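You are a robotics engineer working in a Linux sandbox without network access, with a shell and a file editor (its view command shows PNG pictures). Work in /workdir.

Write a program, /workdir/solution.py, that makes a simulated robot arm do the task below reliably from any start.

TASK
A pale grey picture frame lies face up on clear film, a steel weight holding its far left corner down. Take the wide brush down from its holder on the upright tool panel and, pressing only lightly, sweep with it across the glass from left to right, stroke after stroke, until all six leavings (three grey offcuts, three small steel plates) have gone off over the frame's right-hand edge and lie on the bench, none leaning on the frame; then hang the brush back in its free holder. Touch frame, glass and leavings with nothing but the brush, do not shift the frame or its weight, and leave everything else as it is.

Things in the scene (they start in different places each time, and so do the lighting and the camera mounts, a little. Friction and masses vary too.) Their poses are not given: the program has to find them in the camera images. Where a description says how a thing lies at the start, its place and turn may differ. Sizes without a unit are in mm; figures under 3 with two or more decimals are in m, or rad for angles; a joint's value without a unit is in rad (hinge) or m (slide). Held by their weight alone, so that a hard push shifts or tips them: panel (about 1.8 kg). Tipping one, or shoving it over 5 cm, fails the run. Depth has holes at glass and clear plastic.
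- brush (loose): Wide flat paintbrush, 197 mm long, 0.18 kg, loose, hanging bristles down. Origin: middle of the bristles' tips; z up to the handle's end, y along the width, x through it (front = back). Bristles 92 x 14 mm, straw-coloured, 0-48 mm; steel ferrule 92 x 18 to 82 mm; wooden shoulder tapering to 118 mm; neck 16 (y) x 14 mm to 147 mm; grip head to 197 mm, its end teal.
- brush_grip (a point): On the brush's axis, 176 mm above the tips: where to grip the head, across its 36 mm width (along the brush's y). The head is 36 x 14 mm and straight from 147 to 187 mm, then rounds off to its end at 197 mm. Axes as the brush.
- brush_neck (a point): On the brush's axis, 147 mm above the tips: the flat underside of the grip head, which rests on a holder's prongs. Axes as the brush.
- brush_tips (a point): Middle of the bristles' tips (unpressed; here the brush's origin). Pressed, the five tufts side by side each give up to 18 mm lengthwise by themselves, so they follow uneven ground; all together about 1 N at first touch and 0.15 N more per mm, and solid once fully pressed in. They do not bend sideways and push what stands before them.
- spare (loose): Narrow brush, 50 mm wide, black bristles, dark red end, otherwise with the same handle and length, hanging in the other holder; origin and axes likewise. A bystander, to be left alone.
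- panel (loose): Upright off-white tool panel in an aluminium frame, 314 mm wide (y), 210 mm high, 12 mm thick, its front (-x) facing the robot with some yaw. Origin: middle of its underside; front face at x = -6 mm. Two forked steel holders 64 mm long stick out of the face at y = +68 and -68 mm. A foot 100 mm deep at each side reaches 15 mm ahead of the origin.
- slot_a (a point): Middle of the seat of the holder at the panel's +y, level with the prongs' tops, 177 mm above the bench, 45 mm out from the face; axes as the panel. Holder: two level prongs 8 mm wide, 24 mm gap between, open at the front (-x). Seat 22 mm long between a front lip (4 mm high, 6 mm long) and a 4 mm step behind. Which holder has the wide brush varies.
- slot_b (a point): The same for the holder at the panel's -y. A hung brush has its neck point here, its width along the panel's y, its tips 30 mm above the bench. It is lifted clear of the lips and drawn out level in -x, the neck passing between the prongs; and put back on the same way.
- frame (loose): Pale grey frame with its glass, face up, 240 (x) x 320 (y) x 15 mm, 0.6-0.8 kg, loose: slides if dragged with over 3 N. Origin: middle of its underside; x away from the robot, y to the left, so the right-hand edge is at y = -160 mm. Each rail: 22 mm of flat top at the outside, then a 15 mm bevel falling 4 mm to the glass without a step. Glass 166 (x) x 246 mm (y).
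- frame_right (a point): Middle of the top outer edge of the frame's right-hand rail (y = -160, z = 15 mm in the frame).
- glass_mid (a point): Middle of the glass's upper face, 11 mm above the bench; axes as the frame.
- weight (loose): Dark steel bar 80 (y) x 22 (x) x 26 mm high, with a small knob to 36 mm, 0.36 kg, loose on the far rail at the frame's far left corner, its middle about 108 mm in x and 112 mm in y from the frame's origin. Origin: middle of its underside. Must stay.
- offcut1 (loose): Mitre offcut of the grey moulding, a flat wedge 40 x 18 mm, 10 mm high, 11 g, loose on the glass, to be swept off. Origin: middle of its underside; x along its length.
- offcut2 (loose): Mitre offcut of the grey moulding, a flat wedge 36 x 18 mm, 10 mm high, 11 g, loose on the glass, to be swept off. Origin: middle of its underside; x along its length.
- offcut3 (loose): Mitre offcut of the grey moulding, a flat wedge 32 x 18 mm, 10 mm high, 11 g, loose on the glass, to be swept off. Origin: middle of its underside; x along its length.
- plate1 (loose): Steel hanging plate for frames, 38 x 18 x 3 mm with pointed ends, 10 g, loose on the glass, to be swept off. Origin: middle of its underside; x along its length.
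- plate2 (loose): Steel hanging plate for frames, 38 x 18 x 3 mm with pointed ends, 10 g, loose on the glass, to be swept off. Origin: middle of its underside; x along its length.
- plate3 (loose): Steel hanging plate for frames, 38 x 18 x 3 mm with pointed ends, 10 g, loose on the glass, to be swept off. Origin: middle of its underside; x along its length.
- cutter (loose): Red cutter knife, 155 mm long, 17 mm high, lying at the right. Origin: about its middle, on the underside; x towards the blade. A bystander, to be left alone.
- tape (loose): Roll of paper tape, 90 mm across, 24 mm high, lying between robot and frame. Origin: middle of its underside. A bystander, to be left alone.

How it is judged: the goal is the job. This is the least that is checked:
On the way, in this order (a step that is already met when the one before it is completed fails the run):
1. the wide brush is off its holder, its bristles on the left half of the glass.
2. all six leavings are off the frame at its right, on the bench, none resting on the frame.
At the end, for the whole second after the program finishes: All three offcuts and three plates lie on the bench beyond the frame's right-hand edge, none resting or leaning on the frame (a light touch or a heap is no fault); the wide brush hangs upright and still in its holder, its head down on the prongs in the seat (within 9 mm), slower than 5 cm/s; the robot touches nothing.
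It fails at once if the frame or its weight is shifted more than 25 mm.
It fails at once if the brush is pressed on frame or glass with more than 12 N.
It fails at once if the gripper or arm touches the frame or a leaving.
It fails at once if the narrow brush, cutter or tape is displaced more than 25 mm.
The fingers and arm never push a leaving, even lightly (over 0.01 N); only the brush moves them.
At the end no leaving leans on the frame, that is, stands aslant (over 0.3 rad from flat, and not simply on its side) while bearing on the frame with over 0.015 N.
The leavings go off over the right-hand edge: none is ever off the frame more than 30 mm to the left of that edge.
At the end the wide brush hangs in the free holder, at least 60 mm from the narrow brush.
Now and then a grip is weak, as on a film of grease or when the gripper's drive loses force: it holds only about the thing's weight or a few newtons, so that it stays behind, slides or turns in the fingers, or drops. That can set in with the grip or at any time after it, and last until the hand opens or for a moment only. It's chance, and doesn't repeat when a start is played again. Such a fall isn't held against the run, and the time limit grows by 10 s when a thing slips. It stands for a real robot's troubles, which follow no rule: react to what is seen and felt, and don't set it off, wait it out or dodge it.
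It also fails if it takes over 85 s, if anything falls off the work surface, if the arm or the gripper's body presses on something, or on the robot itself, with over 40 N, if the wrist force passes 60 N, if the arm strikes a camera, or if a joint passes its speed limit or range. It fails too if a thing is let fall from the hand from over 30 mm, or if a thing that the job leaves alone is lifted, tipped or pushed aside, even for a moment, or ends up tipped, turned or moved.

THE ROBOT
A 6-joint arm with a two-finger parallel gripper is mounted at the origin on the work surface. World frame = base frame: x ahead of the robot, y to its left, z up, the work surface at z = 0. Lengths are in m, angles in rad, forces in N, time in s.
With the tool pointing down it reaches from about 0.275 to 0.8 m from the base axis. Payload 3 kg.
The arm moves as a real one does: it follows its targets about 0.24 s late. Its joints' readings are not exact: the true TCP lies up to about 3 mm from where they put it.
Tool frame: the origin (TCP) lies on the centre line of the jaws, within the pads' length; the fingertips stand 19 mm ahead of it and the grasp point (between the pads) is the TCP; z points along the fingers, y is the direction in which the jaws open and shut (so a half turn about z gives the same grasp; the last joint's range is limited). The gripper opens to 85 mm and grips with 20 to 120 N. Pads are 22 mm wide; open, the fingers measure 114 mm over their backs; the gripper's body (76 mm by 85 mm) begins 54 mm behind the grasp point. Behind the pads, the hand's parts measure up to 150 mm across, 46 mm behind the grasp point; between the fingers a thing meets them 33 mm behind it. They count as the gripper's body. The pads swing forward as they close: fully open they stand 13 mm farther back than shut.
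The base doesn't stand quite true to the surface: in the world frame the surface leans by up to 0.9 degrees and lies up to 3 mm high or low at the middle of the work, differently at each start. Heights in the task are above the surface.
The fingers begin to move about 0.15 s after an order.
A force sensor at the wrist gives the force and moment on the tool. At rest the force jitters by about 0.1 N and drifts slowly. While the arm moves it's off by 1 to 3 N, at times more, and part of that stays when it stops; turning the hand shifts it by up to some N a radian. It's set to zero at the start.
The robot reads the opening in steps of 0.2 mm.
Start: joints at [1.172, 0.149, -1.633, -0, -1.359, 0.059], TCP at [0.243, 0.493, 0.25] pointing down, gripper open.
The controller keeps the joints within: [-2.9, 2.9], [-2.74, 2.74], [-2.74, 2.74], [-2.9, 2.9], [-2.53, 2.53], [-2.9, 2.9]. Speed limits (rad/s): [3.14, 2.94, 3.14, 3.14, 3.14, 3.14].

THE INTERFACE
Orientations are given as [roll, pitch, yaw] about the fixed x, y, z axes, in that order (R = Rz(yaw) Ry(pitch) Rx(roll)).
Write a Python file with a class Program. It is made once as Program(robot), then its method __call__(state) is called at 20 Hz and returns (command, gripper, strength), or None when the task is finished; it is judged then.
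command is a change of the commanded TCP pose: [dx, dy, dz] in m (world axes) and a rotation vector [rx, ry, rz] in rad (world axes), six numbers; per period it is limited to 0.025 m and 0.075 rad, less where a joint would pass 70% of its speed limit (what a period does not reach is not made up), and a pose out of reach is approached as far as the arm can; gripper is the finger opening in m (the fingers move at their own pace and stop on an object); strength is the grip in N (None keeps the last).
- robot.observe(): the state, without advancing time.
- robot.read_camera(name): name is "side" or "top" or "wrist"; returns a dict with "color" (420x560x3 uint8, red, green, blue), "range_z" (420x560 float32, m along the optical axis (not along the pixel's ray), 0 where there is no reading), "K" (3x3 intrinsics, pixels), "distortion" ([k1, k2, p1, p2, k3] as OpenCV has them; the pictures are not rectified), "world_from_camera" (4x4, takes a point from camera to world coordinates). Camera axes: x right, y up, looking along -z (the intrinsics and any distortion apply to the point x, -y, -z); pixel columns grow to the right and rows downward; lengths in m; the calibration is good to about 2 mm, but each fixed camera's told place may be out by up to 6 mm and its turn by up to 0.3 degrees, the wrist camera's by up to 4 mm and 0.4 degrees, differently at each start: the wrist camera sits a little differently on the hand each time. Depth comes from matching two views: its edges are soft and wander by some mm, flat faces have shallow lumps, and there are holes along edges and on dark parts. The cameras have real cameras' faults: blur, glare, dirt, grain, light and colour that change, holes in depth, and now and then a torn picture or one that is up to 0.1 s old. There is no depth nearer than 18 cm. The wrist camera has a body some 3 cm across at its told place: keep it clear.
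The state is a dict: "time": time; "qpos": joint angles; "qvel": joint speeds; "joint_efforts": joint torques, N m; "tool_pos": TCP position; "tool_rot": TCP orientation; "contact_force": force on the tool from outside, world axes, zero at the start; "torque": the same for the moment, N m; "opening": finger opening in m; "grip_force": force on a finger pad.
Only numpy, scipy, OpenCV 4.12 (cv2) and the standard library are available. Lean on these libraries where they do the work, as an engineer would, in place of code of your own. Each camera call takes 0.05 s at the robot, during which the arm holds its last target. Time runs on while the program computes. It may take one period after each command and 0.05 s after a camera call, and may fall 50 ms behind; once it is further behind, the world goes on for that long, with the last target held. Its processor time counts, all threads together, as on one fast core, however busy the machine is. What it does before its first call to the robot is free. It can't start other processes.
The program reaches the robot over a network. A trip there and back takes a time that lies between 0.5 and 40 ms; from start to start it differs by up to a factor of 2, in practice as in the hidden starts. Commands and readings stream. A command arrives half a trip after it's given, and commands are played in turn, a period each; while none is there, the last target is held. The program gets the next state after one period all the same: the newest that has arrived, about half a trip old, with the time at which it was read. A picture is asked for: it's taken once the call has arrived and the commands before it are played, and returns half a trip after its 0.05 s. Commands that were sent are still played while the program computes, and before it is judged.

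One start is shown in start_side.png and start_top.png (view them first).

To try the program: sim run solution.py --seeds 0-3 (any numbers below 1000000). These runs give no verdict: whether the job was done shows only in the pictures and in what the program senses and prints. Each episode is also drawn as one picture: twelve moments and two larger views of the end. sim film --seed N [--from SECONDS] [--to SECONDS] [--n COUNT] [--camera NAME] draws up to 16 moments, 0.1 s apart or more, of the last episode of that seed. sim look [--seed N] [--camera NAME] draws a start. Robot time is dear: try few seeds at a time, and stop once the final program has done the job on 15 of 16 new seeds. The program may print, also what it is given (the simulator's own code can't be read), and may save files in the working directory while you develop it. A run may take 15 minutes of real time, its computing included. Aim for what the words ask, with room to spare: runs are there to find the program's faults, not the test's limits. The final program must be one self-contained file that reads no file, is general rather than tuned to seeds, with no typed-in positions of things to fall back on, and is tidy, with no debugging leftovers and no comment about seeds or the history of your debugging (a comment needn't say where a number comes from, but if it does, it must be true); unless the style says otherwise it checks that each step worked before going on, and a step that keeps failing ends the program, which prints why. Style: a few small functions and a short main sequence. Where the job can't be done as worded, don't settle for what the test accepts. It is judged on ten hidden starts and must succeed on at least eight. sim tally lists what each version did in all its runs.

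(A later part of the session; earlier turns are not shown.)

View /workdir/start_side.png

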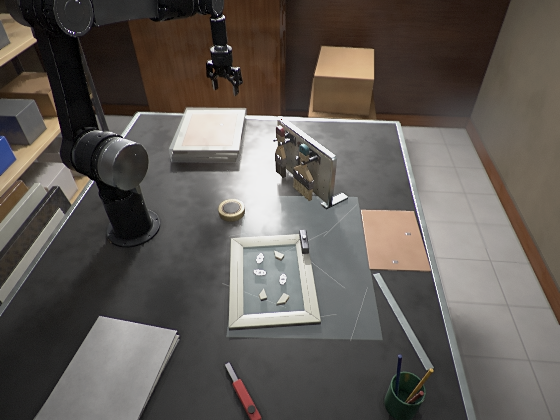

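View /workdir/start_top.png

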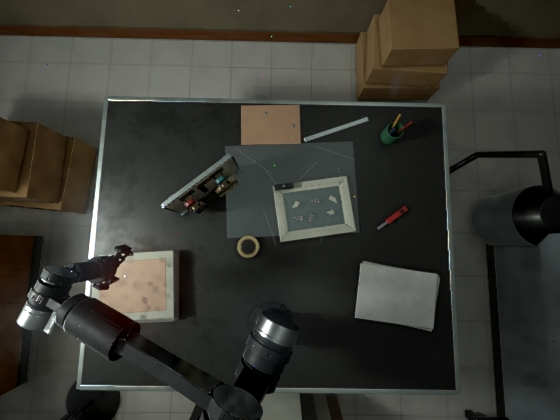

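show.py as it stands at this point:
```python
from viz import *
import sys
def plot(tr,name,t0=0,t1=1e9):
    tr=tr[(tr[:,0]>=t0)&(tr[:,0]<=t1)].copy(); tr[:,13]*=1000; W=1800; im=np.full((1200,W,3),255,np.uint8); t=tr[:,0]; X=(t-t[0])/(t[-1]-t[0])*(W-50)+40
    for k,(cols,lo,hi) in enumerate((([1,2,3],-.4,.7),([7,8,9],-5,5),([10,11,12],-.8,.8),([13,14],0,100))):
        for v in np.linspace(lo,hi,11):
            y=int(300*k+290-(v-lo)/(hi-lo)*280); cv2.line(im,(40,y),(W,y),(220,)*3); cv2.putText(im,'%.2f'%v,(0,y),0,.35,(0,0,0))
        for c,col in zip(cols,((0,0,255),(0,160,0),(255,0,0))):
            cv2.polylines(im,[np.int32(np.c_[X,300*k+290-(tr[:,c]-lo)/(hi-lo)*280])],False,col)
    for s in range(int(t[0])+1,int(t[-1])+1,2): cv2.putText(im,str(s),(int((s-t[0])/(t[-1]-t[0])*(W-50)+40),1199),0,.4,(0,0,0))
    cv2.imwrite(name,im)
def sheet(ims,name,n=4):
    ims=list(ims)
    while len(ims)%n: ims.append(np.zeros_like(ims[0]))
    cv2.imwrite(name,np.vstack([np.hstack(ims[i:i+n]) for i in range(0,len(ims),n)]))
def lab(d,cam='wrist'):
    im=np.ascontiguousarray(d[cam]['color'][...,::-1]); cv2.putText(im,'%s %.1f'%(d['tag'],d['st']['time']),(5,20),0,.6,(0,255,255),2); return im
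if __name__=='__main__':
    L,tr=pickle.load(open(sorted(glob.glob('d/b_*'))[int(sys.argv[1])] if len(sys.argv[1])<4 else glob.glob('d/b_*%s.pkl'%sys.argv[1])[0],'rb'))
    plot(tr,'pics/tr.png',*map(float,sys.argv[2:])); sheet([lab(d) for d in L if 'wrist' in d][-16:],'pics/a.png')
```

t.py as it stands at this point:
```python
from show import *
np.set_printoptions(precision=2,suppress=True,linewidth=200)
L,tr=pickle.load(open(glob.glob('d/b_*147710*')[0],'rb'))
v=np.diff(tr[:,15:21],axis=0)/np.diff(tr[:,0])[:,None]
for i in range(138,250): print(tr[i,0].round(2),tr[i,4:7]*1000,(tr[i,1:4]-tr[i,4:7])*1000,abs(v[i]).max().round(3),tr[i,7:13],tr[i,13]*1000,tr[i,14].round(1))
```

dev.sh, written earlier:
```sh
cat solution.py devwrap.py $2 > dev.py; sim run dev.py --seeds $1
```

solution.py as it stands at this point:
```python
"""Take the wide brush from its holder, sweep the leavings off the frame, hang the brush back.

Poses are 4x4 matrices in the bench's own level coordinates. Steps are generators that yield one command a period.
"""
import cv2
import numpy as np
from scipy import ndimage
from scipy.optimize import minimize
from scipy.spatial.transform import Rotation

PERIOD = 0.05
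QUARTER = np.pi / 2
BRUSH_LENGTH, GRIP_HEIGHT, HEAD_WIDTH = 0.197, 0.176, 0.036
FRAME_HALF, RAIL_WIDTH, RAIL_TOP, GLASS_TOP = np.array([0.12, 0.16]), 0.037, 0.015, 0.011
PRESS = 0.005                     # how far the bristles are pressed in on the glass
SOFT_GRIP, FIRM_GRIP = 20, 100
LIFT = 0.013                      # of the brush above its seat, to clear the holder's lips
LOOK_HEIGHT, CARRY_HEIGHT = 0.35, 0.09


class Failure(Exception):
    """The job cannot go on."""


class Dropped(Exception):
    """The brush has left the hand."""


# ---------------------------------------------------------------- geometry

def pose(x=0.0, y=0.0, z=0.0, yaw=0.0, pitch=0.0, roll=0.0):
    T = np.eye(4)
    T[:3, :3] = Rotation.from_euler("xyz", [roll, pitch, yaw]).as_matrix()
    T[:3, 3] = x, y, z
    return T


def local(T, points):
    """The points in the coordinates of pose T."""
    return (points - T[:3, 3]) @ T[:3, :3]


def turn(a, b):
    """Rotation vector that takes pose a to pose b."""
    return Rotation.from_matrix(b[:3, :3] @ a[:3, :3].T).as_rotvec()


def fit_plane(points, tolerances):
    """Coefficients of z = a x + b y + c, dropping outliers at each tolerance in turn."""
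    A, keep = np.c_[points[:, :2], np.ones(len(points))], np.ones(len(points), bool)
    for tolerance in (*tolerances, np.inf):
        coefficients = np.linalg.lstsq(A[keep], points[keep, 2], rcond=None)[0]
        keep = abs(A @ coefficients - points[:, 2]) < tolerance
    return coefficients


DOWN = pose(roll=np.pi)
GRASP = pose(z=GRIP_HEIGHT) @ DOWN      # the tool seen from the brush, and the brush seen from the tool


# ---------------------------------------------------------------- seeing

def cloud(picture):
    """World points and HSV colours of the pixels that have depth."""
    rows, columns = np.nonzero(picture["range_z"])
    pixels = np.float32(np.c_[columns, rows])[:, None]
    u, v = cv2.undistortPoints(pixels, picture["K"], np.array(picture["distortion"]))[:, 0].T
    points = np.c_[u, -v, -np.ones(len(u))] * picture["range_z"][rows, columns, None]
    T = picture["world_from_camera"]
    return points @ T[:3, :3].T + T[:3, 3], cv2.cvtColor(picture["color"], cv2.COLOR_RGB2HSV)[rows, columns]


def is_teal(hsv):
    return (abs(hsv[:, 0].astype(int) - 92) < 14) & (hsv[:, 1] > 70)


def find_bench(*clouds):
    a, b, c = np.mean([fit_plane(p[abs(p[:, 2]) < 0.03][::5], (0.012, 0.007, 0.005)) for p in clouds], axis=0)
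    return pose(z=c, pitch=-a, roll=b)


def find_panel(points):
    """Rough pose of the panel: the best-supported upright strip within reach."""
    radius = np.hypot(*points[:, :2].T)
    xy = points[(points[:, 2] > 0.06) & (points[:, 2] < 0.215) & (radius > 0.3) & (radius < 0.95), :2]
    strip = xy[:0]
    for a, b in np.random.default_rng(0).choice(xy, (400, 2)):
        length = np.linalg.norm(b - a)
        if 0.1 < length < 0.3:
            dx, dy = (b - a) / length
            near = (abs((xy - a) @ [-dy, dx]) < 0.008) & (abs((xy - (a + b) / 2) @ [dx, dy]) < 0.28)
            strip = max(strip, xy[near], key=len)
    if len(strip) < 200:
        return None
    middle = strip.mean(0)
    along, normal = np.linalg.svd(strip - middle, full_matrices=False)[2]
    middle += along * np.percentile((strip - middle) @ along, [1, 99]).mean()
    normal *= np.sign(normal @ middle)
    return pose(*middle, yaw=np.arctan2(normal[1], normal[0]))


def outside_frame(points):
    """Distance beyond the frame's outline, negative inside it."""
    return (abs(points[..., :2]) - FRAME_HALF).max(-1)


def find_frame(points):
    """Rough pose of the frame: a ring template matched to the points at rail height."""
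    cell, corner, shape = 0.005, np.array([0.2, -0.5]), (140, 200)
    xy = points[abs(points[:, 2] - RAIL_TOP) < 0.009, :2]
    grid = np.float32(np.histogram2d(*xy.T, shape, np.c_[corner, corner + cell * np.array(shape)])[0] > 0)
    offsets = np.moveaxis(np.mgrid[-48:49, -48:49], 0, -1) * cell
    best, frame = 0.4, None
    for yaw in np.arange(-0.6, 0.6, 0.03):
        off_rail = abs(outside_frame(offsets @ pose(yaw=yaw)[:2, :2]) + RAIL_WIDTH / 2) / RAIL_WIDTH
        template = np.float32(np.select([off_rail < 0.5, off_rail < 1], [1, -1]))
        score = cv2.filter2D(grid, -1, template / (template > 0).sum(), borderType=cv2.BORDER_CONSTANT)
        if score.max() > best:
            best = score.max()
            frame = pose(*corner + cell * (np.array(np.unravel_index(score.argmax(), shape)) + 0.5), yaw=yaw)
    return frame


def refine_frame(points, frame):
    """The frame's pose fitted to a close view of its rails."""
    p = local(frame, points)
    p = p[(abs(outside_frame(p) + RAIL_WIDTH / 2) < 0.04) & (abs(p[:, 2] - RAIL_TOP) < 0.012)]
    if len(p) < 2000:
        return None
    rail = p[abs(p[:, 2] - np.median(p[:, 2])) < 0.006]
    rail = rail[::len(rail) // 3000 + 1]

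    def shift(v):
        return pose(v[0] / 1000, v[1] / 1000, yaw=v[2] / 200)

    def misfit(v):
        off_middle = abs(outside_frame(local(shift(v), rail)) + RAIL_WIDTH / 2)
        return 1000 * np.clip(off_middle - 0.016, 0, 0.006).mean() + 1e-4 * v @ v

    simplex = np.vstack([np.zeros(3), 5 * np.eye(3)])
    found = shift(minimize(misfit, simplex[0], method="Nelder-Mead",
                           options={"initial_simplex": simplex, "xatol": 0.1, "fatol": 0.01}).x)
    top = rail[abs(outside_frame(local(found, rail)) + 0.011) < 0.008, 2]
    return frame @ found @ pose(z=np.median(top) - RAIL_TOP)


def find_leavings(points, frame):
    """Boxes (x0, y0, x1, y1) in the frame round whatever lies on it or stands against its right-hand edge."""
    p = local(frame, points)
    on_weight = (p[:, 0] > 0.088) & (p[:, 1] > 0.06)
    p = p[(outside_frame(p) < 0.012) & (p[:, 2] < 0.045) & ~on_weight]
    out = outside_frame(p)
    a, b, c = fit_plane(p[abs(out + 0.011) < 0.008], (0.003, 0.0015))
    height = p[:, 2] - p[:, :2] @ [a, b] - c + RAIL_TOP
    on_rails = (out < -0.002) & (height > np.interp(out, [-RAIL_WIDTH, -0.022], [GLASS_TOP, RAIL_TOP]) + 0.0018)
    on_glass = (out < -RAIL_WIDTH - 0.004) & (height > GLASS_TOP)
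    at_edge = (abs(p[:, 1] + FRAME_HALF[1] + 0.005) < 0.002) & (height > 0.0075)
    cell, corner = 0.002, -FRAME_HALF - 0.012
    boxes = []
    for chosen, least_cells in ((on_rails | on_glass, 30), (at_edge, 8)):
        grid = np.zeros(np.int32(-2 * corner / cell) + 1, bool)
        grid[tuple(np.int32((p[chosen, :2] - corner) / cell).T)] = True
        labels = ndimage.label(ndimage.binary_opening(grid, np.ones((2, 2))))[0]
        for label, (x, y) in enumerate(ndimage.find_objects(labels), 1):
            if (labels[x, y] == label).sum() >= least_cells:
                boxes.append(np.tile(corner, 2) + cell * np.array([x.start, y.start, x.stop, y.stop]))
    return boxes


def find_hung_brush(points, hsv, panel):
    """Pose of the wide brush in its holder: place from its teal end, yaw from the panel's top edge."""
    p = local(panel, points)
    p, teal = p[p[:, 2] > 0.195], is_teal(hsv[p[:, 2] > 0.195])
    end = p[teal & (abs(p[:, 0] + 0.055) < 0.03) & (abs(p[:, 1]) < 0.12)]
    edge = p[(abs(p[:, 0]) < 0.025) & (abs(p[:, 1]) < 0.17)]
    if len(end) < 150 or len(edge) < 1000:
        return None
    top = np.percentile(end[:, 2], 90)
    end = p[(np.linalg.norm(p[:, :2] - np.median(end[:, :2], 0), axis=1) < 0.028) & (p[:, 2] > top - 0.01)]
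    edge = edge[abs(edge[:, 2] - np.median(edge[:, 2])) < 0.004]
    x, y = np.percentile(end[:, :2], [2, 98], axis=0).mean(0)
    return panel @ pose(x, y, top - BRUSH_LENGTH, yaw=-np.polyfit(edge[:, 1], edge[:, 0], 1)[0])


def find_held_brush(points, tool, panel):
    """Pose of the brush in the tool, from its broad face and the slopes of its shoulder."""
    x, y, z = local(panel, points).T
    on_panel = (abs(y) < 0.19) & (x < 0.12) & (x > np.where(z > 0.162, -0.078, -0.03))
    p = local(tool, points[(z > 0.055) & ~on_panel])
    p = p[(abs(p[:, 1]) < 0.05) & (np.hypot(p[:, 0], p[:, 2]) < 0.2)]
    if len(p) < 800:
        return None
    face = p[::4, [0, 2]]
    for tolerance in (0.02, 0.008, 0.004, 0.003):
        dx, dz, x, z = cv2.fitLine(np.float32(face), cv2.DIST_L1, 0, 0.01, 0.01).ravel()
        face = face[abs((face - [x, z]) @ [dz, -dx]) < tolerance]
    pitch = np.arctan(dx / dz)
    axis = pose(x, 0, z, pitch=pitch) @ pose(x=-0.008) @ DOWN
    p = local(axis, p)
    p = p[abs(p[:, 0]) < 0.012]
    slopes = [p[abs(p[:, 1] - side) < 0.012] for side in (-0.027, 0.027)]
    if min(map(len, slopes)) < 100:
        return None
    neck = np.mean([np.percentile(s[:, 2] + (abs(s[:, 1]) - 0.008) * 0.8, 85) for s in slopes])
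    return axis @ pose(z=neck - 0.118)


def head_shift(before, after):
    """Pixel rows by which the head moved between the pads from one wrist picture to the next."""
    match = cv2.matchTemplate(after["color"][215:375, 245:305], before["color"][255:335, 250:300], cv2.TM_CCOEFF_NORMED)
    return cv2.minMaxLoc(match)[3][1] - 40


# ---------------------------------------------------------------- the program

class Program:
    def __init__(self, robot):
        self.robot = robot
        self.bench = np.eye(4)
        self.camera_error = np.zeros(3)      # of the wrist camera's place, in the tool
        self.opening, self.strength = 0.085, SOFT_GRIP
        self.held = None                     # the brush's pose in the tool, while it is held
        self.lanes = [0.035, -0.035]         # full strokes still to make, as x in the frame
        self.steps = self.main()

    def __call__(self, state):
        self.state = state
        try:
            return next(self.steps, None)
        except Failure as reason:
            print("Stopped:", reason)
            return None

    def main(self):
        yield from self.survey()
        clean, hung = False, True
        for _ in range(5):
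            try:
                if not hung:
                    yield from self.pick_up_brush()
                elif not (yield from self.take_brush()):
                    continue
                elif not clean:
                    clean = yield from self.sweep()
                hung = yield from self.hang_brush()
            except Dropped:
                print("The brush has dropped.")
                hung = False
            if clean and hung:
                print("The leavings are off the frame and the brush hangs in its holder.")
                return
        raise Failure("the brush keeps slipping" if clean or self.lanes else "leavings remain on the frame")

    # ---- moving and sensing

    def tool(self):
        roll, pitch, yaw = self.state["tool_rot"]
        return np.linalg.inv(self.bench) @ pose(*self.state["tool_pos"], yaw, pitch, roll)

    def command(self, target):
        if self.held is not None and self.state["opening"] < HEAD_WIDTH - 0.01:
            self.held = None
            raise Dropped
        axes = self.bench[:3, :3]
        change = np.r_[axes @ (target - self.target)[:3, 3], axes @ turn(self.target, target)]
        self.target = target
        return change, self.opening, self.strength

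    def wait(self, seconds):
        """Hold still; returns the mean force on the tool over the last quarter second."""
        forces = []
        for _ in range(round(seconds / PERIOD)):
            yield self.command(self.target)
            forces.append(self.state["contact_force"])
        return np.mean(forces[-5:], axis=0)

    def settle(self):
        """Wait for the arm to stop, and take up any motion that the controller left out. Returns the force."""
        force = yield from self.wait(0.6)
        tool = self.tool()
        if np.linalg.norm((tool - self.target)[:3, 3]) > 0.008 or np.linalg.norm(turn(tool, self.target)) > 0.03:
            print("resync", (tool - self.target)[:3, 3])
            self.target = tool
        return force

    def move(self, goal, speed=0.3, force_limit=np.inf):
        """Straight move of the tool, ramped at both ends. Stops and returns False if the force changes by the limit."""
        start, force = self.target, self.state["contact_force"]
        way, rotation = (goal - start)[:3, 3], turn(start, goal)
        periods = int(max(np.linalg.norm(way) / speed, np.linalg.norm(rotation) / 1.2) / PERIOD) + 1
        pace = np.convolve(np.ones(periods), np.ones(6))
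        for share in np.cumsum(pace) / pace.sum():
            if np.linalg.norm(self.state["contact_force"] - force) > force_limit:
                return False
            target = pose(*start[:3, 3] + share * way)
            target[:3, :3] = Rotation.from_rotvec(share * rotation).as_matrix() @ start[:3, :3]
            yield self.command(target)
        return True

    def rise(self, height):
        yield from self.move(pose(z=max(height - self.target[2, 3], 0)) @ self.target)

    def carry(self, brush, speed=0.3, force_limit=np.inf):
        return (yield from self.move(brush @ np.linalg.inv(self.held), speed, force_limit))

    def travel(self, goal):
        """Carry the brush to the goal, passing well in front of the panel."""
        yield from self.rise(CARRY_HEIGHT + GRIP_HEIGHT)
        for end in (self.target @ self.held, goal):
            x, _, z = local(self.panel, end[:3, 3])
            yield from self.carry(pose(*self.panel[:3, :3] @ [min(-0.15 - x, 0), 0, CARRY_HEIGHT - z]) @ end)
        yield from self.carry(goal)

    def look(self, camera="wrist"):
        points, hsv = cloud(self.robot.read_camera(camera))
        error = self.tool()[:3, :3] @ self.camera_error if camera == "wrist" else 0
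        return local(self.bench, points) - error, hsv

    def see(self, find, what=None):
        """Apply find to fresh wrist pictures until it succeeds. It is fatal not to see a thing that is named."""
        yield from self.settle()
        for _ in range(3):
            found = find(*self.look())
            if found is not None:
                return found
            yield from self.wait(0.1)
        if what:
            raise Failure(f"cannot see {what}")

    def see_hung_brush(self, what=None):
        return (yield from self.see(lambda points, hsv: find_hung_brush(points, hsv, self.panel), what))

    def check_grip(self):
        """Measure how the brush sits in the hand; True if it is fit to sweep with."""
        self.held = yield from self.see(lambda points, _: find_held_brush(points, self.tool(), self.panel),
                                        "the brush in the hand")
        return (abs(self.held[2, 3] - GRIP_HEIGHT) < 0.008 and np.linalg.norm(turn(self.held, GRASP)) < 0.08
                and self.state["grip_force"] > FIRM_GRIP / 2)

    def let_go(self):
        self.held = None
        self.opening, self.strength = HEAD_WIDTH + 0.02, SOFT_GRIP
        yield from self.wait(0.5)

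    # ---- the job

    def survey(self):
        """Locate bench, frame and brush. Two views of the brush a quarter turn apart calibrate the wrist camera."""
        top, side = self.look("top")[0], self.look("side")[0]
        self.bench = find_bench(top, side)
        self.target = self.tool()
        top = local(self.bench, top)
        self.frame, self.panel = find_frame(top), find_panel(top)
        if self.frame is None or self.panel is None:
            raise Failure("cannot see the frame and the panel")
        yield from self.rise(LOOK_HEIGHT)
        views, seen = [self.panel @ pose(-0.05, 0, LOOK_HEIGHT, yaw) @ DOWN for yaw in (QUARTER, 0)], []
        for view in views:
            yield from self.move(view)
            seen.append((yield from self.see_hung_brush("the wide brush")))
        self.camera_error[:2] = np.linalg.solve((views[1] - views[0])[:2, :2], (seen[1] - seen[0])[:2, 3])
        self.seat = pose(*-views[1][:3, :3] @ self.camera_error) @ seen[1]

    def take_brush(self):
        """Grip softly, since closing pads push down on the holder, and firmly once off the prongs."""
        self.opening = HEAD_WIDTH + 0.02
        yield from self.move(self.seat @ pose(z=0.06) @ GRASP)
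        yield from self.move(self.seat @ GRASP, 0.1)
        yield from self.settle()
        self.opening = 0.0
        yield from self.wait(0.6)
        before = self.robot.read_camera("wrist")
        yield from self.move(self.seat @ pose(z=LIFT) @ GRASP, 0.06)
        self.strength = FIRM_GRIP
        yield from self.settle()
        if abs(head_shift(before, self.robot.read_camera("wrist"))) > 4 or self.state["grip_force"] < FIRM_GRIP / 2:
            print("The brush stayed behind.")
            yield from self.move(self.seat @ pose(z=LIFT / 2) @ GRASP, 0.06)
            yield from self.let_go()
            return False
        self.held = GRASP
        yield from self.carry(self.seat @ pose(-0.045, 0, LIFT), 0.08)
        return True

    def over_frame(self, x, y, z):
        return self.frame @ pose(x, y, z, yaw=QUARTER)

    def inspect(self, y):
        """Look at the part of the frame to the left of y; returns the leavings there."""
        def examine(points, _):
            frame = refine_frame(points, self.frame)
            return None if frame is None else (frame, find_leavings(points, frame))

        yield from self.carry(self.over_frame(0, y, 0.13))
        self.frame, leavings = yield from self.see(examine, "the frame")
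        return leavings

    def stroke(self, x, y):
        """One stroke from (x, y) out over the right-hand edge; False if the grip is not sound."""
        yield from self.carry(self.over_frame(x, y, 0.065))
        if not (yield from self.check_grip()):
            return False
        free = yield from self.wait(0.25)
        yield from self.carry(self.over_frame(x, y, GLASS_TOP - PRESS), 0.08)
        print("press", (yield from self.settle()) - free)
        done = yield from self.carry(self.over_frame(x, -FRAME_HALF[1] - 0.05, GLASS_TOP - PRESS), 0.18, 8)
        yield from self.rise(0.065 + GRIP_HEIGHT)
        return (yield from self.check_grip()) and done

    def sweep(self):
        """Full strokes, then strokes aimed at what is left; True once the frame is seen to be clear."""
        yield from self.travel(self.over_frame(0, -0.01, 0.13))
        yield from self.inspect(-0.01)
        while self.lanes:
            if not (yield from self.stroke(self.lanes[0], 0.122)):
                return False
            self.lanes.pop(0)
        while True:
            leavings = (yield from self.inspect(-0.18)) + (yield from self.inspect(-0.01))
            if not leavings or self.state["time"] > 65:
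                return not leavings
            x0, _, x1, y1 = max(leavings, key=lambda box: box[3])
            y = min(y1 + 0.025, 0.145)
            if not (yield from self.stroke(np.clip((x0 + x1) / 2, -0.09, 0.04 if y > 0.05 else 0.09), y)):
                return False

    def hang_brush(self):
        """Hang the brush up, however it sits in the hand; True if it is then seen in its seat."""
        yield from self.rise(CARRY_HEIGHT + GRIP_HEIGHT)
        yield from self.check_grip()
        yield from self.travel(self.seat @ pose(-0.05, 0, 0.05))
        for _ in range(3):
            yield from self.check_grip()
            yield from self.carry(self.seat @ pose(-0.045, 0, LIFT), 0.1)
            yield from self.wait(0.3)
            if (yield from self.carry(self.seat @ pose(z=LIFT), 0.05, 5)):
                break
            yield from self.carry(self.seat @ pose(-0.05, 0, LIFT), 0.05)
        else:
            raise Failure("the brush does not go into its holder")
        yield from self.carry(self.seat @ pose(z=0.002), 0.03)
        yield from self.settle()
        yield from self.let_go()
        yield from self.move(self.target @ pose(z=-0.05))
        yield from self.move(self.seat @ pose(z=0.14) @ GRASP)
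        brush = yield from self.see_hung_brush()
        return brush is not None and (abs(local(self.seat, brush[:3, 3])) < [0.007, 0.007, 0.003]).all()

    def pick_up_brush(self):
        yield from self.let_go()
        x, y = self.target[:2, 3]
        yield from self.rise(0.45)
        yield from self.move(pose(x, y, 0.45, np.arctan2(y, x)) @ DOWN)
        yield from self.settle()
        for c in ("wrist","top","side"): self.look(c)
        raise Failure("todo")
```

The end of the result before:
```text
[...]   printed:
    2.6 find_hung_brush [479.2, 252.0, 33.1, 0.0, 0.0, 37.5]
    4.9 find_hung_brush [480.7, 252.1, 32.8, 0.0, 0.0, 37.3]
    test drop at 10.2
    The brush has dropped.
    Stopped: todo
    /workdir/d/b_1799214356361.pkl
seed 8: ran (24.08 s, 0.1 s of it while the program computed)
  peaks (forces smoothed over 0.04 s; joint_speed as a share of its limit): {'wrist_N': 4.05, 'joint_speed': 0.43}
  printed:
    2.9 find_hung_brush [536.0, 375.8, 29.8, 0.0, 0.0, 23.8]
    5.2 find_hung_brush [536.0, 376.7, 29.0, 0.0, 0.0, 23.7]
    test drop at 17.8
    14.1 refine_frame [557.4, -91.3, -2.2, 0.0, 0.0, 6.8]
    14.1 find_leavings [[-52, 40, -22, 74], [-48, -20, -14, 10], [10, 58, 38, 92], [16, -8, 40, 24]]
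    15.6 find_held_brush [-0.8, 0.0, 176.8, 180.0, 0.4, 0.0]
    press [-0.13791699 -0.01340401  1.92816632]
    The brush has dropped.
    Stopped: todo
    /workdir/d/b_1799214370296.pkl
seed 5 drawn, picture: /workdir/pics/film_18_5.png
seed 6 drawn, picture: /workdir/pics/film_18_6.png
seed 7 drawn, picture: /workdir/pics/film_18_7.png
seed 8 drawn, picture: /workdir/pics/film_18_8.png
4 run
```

```bash
cd /workdir; cat > t.py <<'E'
from show import *
ims=[]
for f in sorted(glob.glob('d/b_*')):
    L,tr=pickle.load(open(f,'rb'))
    w=L[-3]['wrist']; hsv=cv2.cvtColor(w['color'],cv2.COLOR_RGB2HSV)
    ims+=[lab(L[-3]),hmap(cloud(w),-.005,.05),cv2.applyColorMap(hsv[...,1],cv2.COLORMAP_TURBO),lab(L[-1],'side')]
sheet(ims,'pics/a.png')
E
python3 t.py
```

View /workdir/pics/a.png

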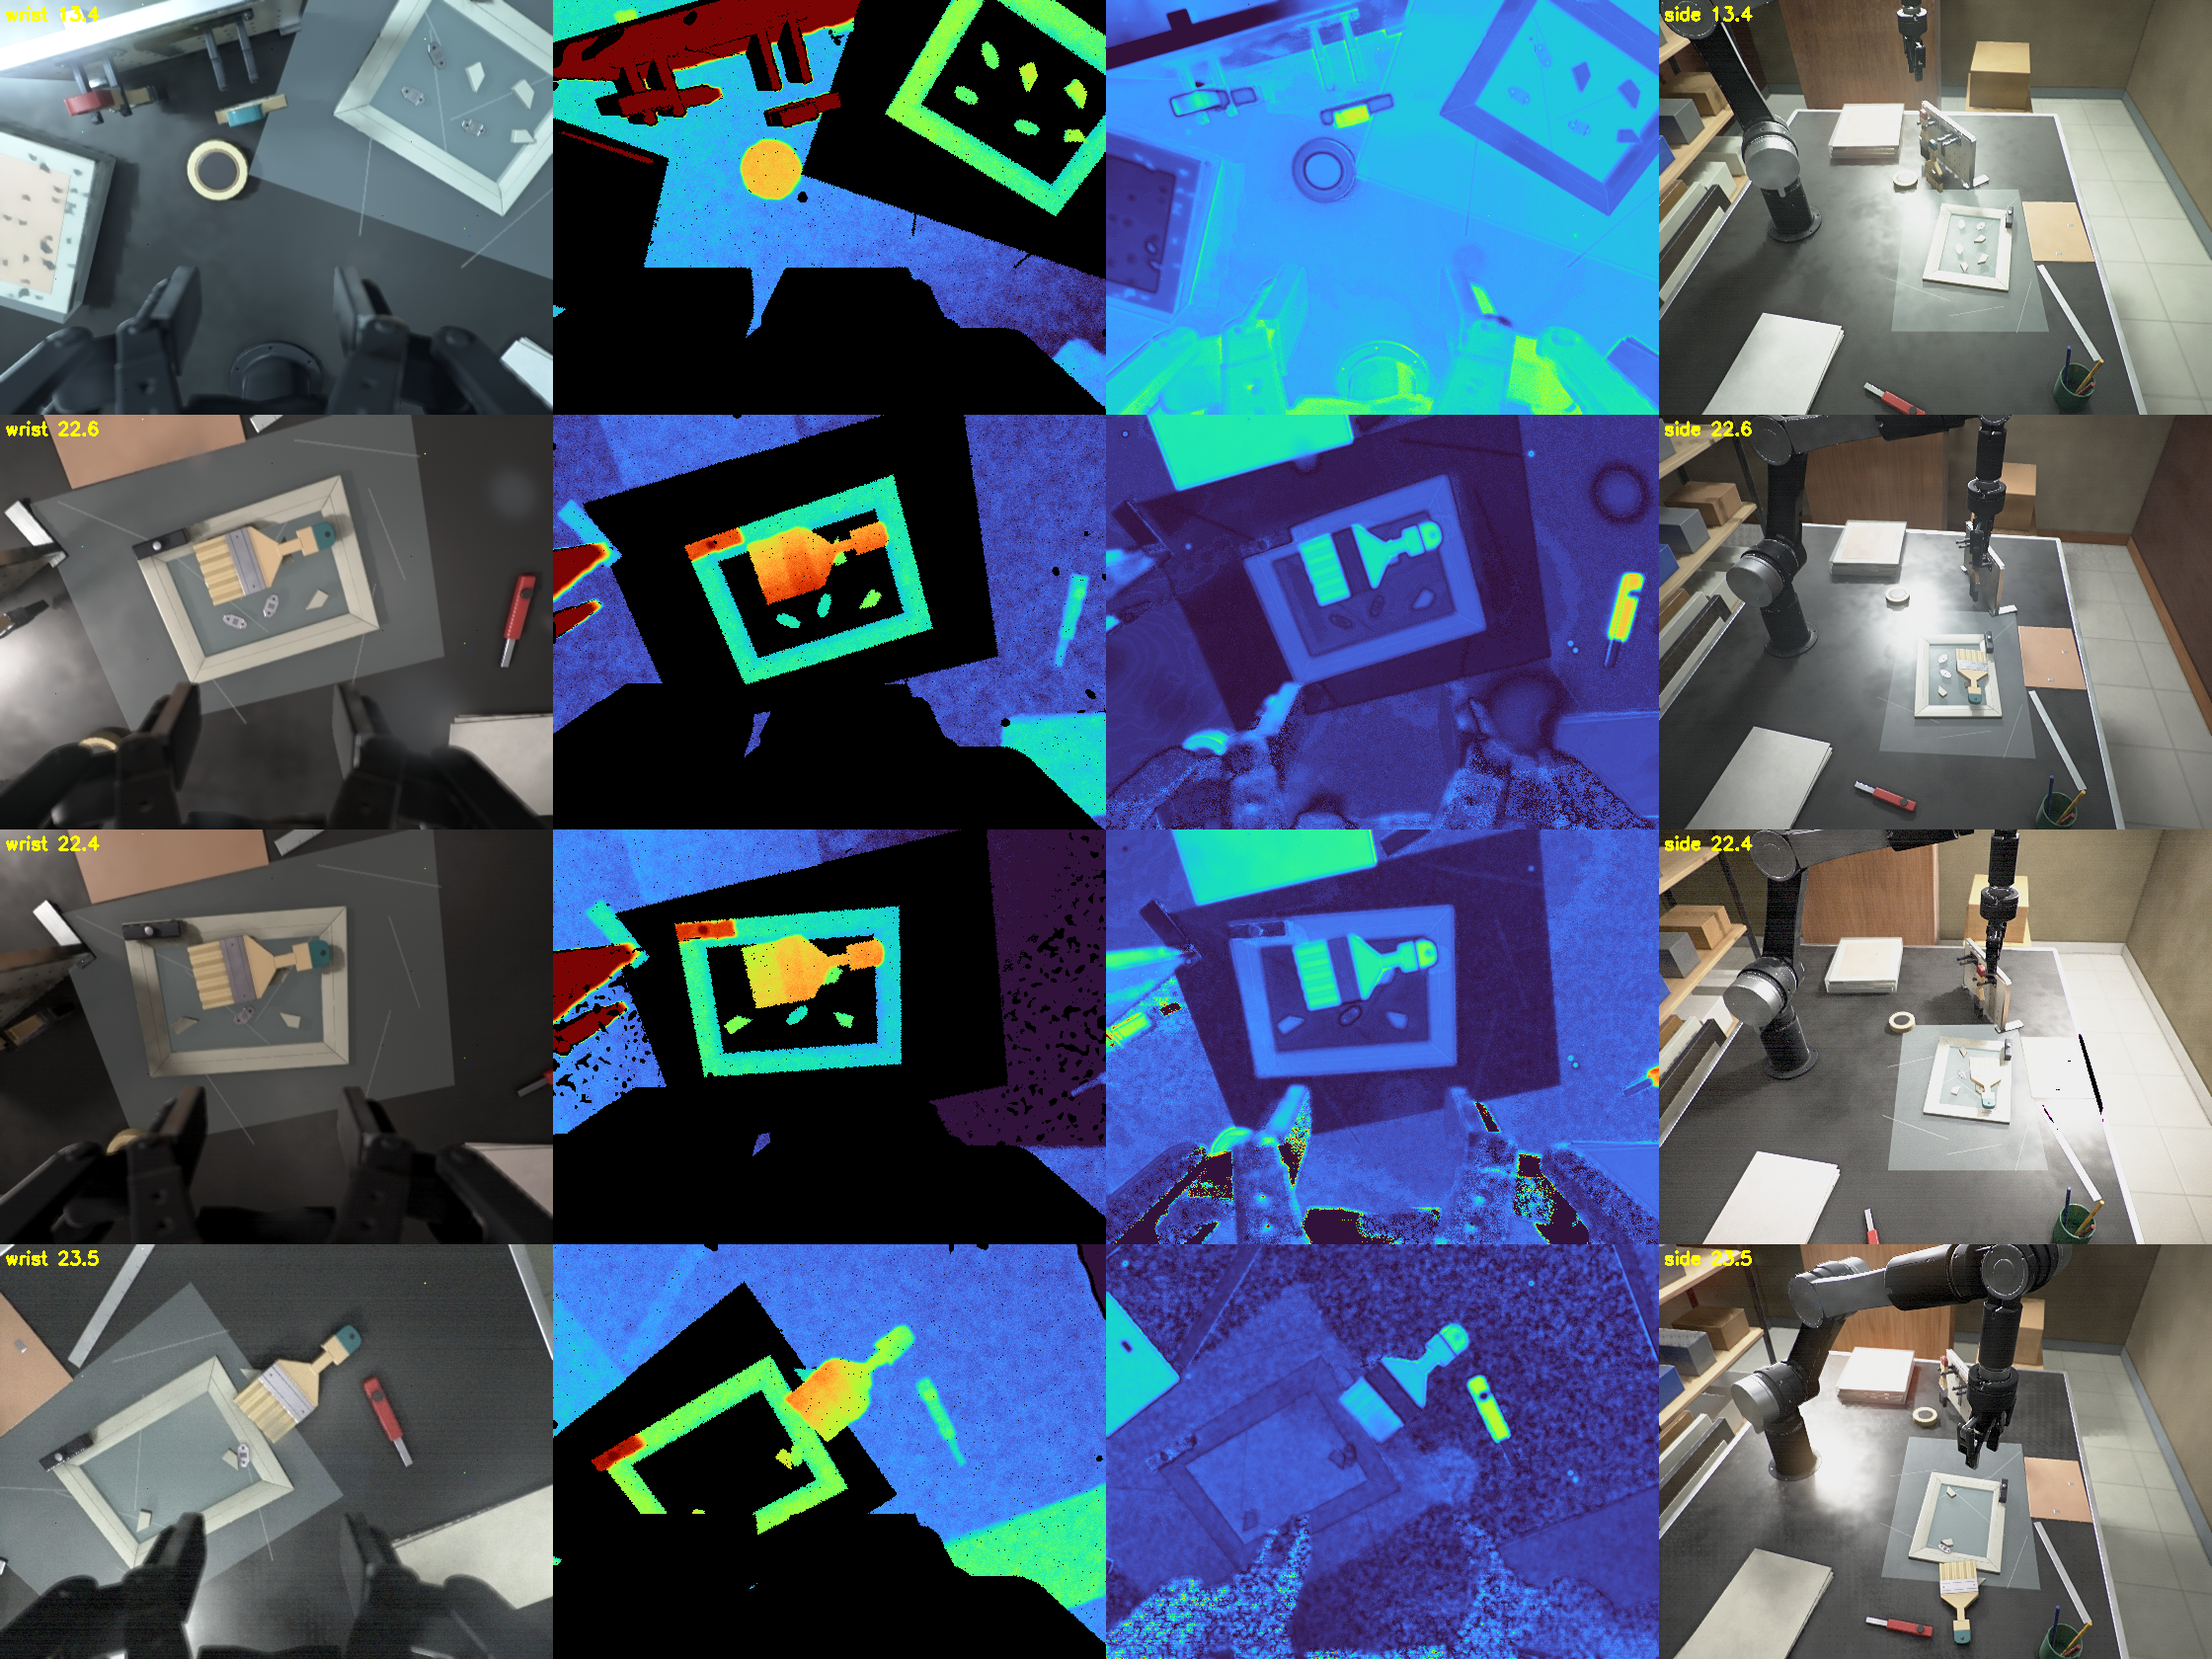

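```bash
cd /workdir; python3 - <<'E'
s=open('solution.py').read()
s=s.replace('''    """World points and HSV colours of the pixels that have depth."""''','''    """World points and white-balanced HSV colours of the pixels that have depth."""''')
s=s.replace('''    return points @ T[:3, :3].T + T[:3, 3], cv2.cvtColor(picture["color"], cv2.COLOR_RGB2HSV)[rows, columns]
''','''    sample = picture["color"][::8, ::8].reshape(-1, 3) + 1.0
    balanced = cv2.transform(picture["color"], np.diag(1 / np.median(sample / sample[:, 1:2], axis=0)))
    return points @ T[:3, :3].T + T[:3, 3], cv2.cvtColor(balanced, cv2.COLOR_RGB2HSV)[rows, columns]
''')
s=s.replace('''    return (abs(hsv[:, 0].astype(int) - 92) < 14) & (hsv[:, 1] > 70)
''','''    return (abs(hsv[:, 0].astype(int) - 92) < 14) & (hsv[:, 1] > 60) & (hsv[:, 2] > 25)


def is_wood(hsv):
    return (abs(hsv[:, 0].astype(int) - 19) < 10) & (hsv[:, 1] > 55)
''')
s=s.replace('''def head_shift(''','''def find_fallen_brush(points, hsv):
    """Pose of the loose brush, lying or standing: from its teal end towards most of its wood. Its x is upward."""
    raised = (points[:, 2] > 0.007) & (points[:, 2] < 0.25)
    teal, wood = points[raised & is_teal(hsv)], points[raised & is_wood(hsv)]
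    if len(teal) < 60:
        return None
    end = max((teal[np.linalg.norm(teal - point, axis=1) < 0.03] for point in teal[::len(teal) // 40]), key=len)
    middle = end.mean(0)
    wood = wood[abs(np.linalg.norm(wood - middle, axis=1) - 0.1) < 0.095] - middle
    blade = wood[np.linalg.norm(wood, axis=1) > 0.07]
    if len(end) < 60 or len(blade) < 100:
        return None

    def within_outline(direction):
        along = wood @ direction / np.linalg.norm(direction)
        half_width = np.interp(along, [0, 0.01, 0.06, 0.1], [0, 0.02, 0.02, 0.05])
        return wood[(wood ** 2).sum(1) - along ** 2 < half_width ** 2]

    body = max(map(within_outline, blade[::len(blade) // 60]), key=len)
    for _ in range(3):
        down = body.mean(0)
        body = within_outline(down)
    z = -down / np.linalg.norm(down)
    across = body - np.outer(body @ z, z)
    x = np.cross(np.linalg.svd(across - across.mean(0), full_matrices=False)[2][0], z)
    x *= np.sign(x[2])
    brush = pose(*middle)
    brush[:3, :3] = np.c_[x, np.cross(z, x), z]
    low, high = np.percentile(local(brush, end), [3, 97], axis=0)
    return brush @ pose(high[0] - 0.008, (low[1] + high[1]) / 2, high[2] + 0.002 - BRUSH_LENGTH)


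def head_shift(''')
open('solution.py','w').write(s)
E
cat > t.py <<'E'
from solution import *
import show,pickle,glob,time
def _p(T): return None if T is None else np.round(np.r_[T[:3,3]*1000,np.degrees(Rotation.from_matrix(T[:3,:3]).as_euler('xyz'))],1).tolist()
def draw(d,T):
    w=d['wrist']; im=show.lab(d)
    if T is None: return im
    o=np.array([(7,y,z) for y,z in ((-18,197),(-18,147),(-8,147),(-8,118),(-46,86),(-46,0),(46,0),(46,86),(8,118),(8,147),(18,147),(18,197))])/1000
    W=d['bench']@T; c=local(w['world_from_camera'],o@W[:3,:3].T+W[:3,3])*[1,-1,-1]
    cv2.polylines(im,[np.int32(cv2.projectPoints(c,np.zeros(3),np.zeros(3),w['K'],np.array(w['distortion']))[0].round())],True,(0,0,255)); return im
if __name__=='__main__':
  ims=[]
  for f in sorted(glob.glob('d/b_*')):
    L,tr=pickle.load(open(f,'rb')); d=L[-3]; t=time.time()
    P,hsv=cloud(d['wrist']); P=local(d['bench'],P); T=find_fallen_brush(P,hsv); print(_p(T),time.time()-t,is_teal(hsv).sum(),is_wood(hsv).sum()); ims.append(draw(d,T))
    if T is not None:
        p=local(T,P); m=(abs(p[:,1])<.012)&(abs(p[:,2]-.17)<.015)&(abs(p[:,0])<.02); print(np.median(p[m,0]))
  show.sheet(ims,'pics/a.png',2)
E
python3 t.py
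```

View /workdir/pics/a.png

```text
[358.5, 236.0, 22.3, 1.5, -25.3, 167.6] 0.03345489501953125 453 2726
0.004958537948839898
[596.3, -14.3, 26.2, 87.3, -80.3, 9.0] 0.03594565391540527 415 13947
0.0062080627219952104
[630.0, 16.4, 24.3, 49.4, -85.2, 42.8] 0.03241133689880371 453 16315
0.006389187391165887
[574.0, -313.3, 24.4, -119.9, -81.7, -142.9] 0.04155230522155762 453 8904
0.006114985869492821
```

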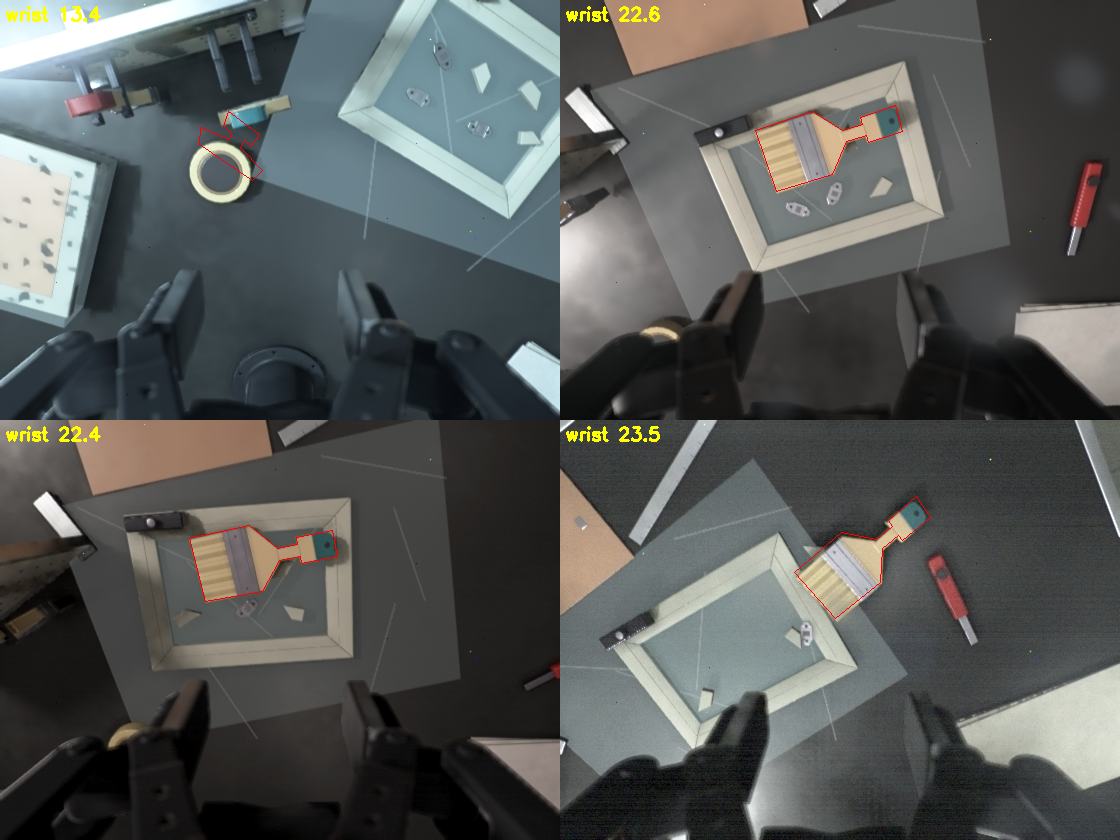

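```bash
cd /workdir; python3 - <<'E'
s=open('solution.py').read()
s=s.replace('''    wood = wood[abs(np.linalg.norm(wood - middle, axis=1) - 0.1) < 0.095] - middle
''','''    wood = wood[(np.linalg.norm(wood - middle, axis=1) < 0.195) & (wood[:, 2] > middle[2] - 0.13)] - middle
''')
s=s.replace('''    body = max(map(within_outline, blade[::len(blade) // 60]), key=len)
    for _ in range(3):
        down = body.mean(0)
        body = within_outline(down)
    z = -down / np.linalg.norm(down)
''','''    down = np.array([0, 0, -1])
    if middle[2] < 0.17:
        down = max(blade[::len(blade) // 60], key=lambda direction: len(within_outline(direction)))
        for _ in range(3):
            down = within_outline(down).mean(0)
    body, z = within_outline(down), -down / np.linalg.norm(down)
    if len(body) < 100:
        return None
''')
s=s.replace("x *= np.sign(x[2])","x *= np.copysign(1, x[2])").replace("high[0] - 0.008,","high[0] - 0.0085,")
a=s.index("    def pick_up_brush")
s=s[:a]+'''    def search_brush(self):
        """Find the loose brush from high above the place where it was lost, then from close by."""
        yield from self.let_go()
        x, y = self.target[:2, 3]
        yield from self.rise(0.42)
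        for ahead in (0, 0.13, -0.13):
            yield from self.move(pose(yaw=np.arctan2(y, x)) @ pose(np.clip(np.hypot(x, y) + ahead, 0.33, 0.7), 0, 0.42) @ DOWN)
            brush = yield from self.see(find_fallen_brush)
            if brush is not None:
                grasp = grasp_from_above(brush)
                yield from self.move(pose(z=0.14) @ grasp)
                closer = yield from self.see(find_fallen_brush)
                return brush if closer is None else closer
        raise Failure("cannot find the dropped brush")

    def pick_up_brush(self):
        """Grip the loose brush from above. A lying one is raised in a grip so light that it swings upright."""
        brush = yield from self.search_brush()
        grasp = grasp_from_above(brush)
        yield from self.move(pose(z=0.04) @ grasp)
        yield from self.move(grasp, 0.06)
        yield from self.settle()
        self.opening = 0.0
        yield from self.wait(0.6)
        self.opening = self.state["opening"] - 0.001
        for _ in range(25):
            self.opening += 0.0001
            yield from self.wait(0.3)
            print(self.opening, self.state["opening"], self.state["grip_force"])
            if self.state["grip_force"] < 8:
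                break
        self.held = np.linalg.inv(grasp) @ brush
        head = brush[:3, :3] @ [0, 0, GRIP_HEIGHT]
        for share in (0.35, 0.7, 1):
            way = (1 - share) * head + [0, 0, share * GRIP_HEIGHT]
            yield from self.move(pose(*way * GRIP_HEIGHT / np.linalg.norm(way) - head) @ grasp, 0.12)
        yield from self.move(pose(z=0.02) @ self.target, 0.1)
        yield from self.settle()
        self.opening, self.strength = 0.0, FIRM_GRIP
        yield from self.wait(0.4)
'''
s=s.replace('''# ---------------------------------------------------------------- seeing''','''def grasp_from_above(brush):
    """Tool pose for the head of a loose brush, with the fingertips clear of what it lies on."""
    point = (brush @ GRASP)[:3, 3]
    y = brush[:3, 1] * np.copysign(1, np.cross(brush[:3, 1], point)[2])
    x = np.cross([0, 0, 1], y) / np.hypot(*y[:2])
    grasp = pose(*point)
    grasp[:3, :3] = np.c_[x, y, np.cross(x, y)]
    return grasp @ pose(z=-0.016 * (1 - brush[2, 2] ** 2))


# ---------------------------------------------------------------- seeing''')
open('solution.py','w').write(s)
E
cat >> t.py <<'E'
E
sed -i 's/ims.append(draw(d,T))/ims.append(draw(d,T)); print("  grasp",_p(grasp_from_above(T)))/' t.py; cp t.py fv.py; python3 t.py
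```

```text
[442.9, 224.1, 0.8, 0.0, 0.0, -145.0] 0.03435039520263672 453 2726
  grasp [442.9, 224.1, 176.8, 180.0, 0.0, 35.0]
0.0006535686947658505
[596.2, -14.3, 25.7, 87.3, -80.3, 9.0] 0.03513979911804199 415 13947
  grasp [618.3, -188.9, 42.9, 170.3, 0.0, -83.7]
0.006708062721995209
[630.0, 16.4, 23.8, 49.4, -85.2, 42.8] 0.032660484313964844 453 16315
  grasp [638.1, -159.2, 49.3, 176.4, 0.0, -87.9]
0.006889187391165889
[574.1, -313.2, 23.9, -119.9, -81.7, -142.9] 0.03442239761352539 453 8904
  grasp [594.9, -487.5, 27.0, -172.8, 0.0, -83.1]
0.006614985869492806
```

```bash
cd /workdir; python3 - <<'E'
s=open('solution.py').read()
s=s.replace('''    y = brush[:3, 1] * np.copysign(1, np.cross(brush[:3, 1], point)[2])
    x = np.cross([0, 0, 1], y) / np.hypot(*y[:2])
    grasp = pose(*point)
    grasp[:3, :3] = np.c_[x, y, np.cross(x, y)]
    return grasp @ pose(z=-0.016 * (1 - brush[2, 2] ** 2))
''','''    y = -brush[:3, 1]
    x = np.cross([0, 0, 1], y) / np.hypot(*y[:2])
    grasp = pose(*point)
    grasp[:3, :3] = np.c_[x, y, np.cross(x, y)]
    wrist_too_turned = x @ point < -0.35 * np.hypot(*point[:2])
    return grasp @ pose(z=-0.016 * (1 - brush[2, 2] ** 2), yaw=np.pi * wrist_too_turned)
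''')
open('solution.py','w').write(s)
E
python3 t.py | grep grasp; mkdir -p fall; mv d/b_* fall/; bash dev.sh 5,7 h.py
```

```text
  grasp [442.9, 224.1, 176.8, 180.0, 0.0, 35.0]
  grasp [618.3, -188.9, 42.9, 170.3, 0.0, -83.7]
  grasp [638.1, -159.2, 49.3, -176.4, 0.0, 92.1]
  grasp [594.9, -487.5, 27.0, -172.8, 0.0, -83.1]
seed 5: ran (82.67 s, 0.1 s of it while the program computed)
  peaks (forces smoothed over 0.04 s; joint_speed as a share of its limit): {'wrist_N': 4.18, 'joint_speed': 0.47}
  printed:
    3.0 find_hung_brush [547.0, 354.1, 32.5, 0.0, 0.0, 25.2]
    5.3 find_hung_brush [551.5, 350.2, 32.0, 0.0, 0.0, 25.4]
    test drop at 17.8
    14.0 refine_frame [585.1, -44.5, 2.5, 0.0, 0.0, -4.9]
    14.0 find_leavings [[-50, 72, -20, 114], [-42, -14, -14, 20], [6, 48, 40, 78], [20, -16, 44, 20]]
    15.4 find_held_brush [-1.2, 0.0, 176.6, 180.0, 0.2, 0.0]
    press [-0.22953919 -0.31950207  2.01173374]
    The brush has dropped.
    22.3 find_fallen_brush [635.8, 14.1, 23.5, 28.7, -85.9, 60.6]
    24.7 find_fallen_brush [630.5, 11.9, 22.1, 9.3, -86.3, 81.7]
    0.034419000000000005 0.035319 24.88360958173871
    0.03451900000000001 0.035319 24.883727878332138
    0.03461900000000001 0.035319 24.883445813320577
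    0.034719000000000014 0.035319 24.88356799352914
    0.03481900000000002 0.035319 24.883514936082065
    0.03491900000000002 0.035319 24.88360301591456
    0.03501900000000002 0.035319 24.883503396995366
    0.035119000000000025 0.035319 24.883439135737717
    0.03521900000000003 0.035319 24.467545396182686
    0.03531900000000003 0.035319 21.338991103693843
    0.035419000000000034 0.035512 18.205166892148554
    0.03551900000000004 0.035512 15.072273408222827
    0.03561900000000004 0.035705 11.940330038778484
    0.03571900000000004 0.035705 8.80438789143227
    0.035819000000000045 0.035898 5.666831525741145
    37.5 find_held_brush [31.4, 0.0, 190.2, 180.0, 12.5, 0.0]
    40.7 find_held_brush [34.7, 0.0, 189.6, 180.0, 14.1, 0.0]
    46.3 find_hung_brush [549.3, 352.5, 32.0, 0.0, 0.0, 25.4]
    54.9 refine_frame [585.1, -44.2, 2.5, 0.0, 0.0, -4.9]
    54.9 find_leavings [[-48, 74, -20, 114], [-42, -16, -14, 20], [2, -16, 46, 40]]
    56.4 find_held_brush [1.2, 0.0, 176.5, 180.0, -0.2, 0.0]
    press [-0.09298665 -0.0130678   1.68785178]
    61.4 find_held_brush [1.2, 0.0, 176.4, 180.0, -0.3, 0.0]
    63.5 find_held_brush [1.6, 0.0, 176.5, 180.0, -0.2, 0.0]
    press [-0.11203571 -0.36768808  1.81608957]
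    68.6 find_held_brush [1.4, 0.0, 176.5, 180.0, -0.1, 0.0]
    69.8 refine_frame [586.6, -42.3, 2.6, 0.0, 0.0, -5.2]
    69.8 find_leavings []
    71.4 refine_frame [585.4, -44.7, 2.4, 0.0, 0.0, -4.8]
    71.4 find_leavings []
    72.4 find_held_brush [1.6, 0.0, 176.4, 180.0, -0.1, 0.0]
    75.7 find_held_brush [1.6, 0.0, 176.5, 180.0, -0.1, 0.0]
    81.3 find_hung_brush [548.6, 352.0, 31.9, 0.0, 0.0, 25.4]
    The leavings are off the frame and the brush hangs in its holder.
    /workdir/d/b_1799214594642.pkl
seed 7: ran (45.62 s, 0.08 s of it while the program computed)
  peaks (forces smoothed over 0.04 s; joint_speed as a share of its limit): {'wrist_N': 6.03, 'joint_speed': 0.54}
  printed:
    2.6 find_hung_brush [479.4, 251.5, 33.1, 0.0, 0.0, 37.5]
    4.9 find_hung_brush [480.8, 252.1, 32.8, 0.0, 0.0, 37.5]
    test drop at 10.2
    The brush stayed behind.
    18.1 refine_frame [580.1, -62.3, 3.1, 0.0, 0.0, -5.8]
    18.1 find_leavings [[-48, 56, -30, 96], [-42, -28, -24, -10], [8, 2, 42, 32], [8, 60, 34, 96]]
    19.6 find_held_brush [1.1, 0.0, 176.3, 180.0, 0.6, 0.0]
    press [-0.33274488 -0.42347678  1.96028124]
    24.6 find_held_brush [1.1, 0.0, 176.2, 180.0, 0.3, 0.0]
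    26.7 find_held_brush [1.7, 0.0, 176.3, 180.0, 0.7, 0.0]
    press [-0.59518361 -0.14226962  1.8431475 ]
    31.8 find_held_brush [4.1, 0.0, 176.3, 180.0, 1.4, 0.0]
    33.0 refine_frame [580.3, -60.2, 2.9, 0.0, 0.0, -6.2]
    33.0 find_leavings []
    34.5 refine_frame [580.0, -62.3, 3.0, 0.0, 0.0, -5.8]
    34.5 find_leavings []
    35.5 find_held_brush [4.7, 0.0, 176.3, 180.0, 1.8, 0.0]
    38.6 find_held_brush [4.3, 0.0, 176.2, 180.0, 1.6, 0.0]
    44.2 find_hung_brush [480.9, 253.2, 33.1, 0.0, 0.0, 37.4]
    The leavings are off the frame and the brush hangs in its holder.
    /workdir/d/b_1799214546743.pkl
seed 5 drawn, picture: /workdir/pics/film_20_5.png
seed 7 drawn, picture: /workdir/pics/film_20_7.png
2 run
```

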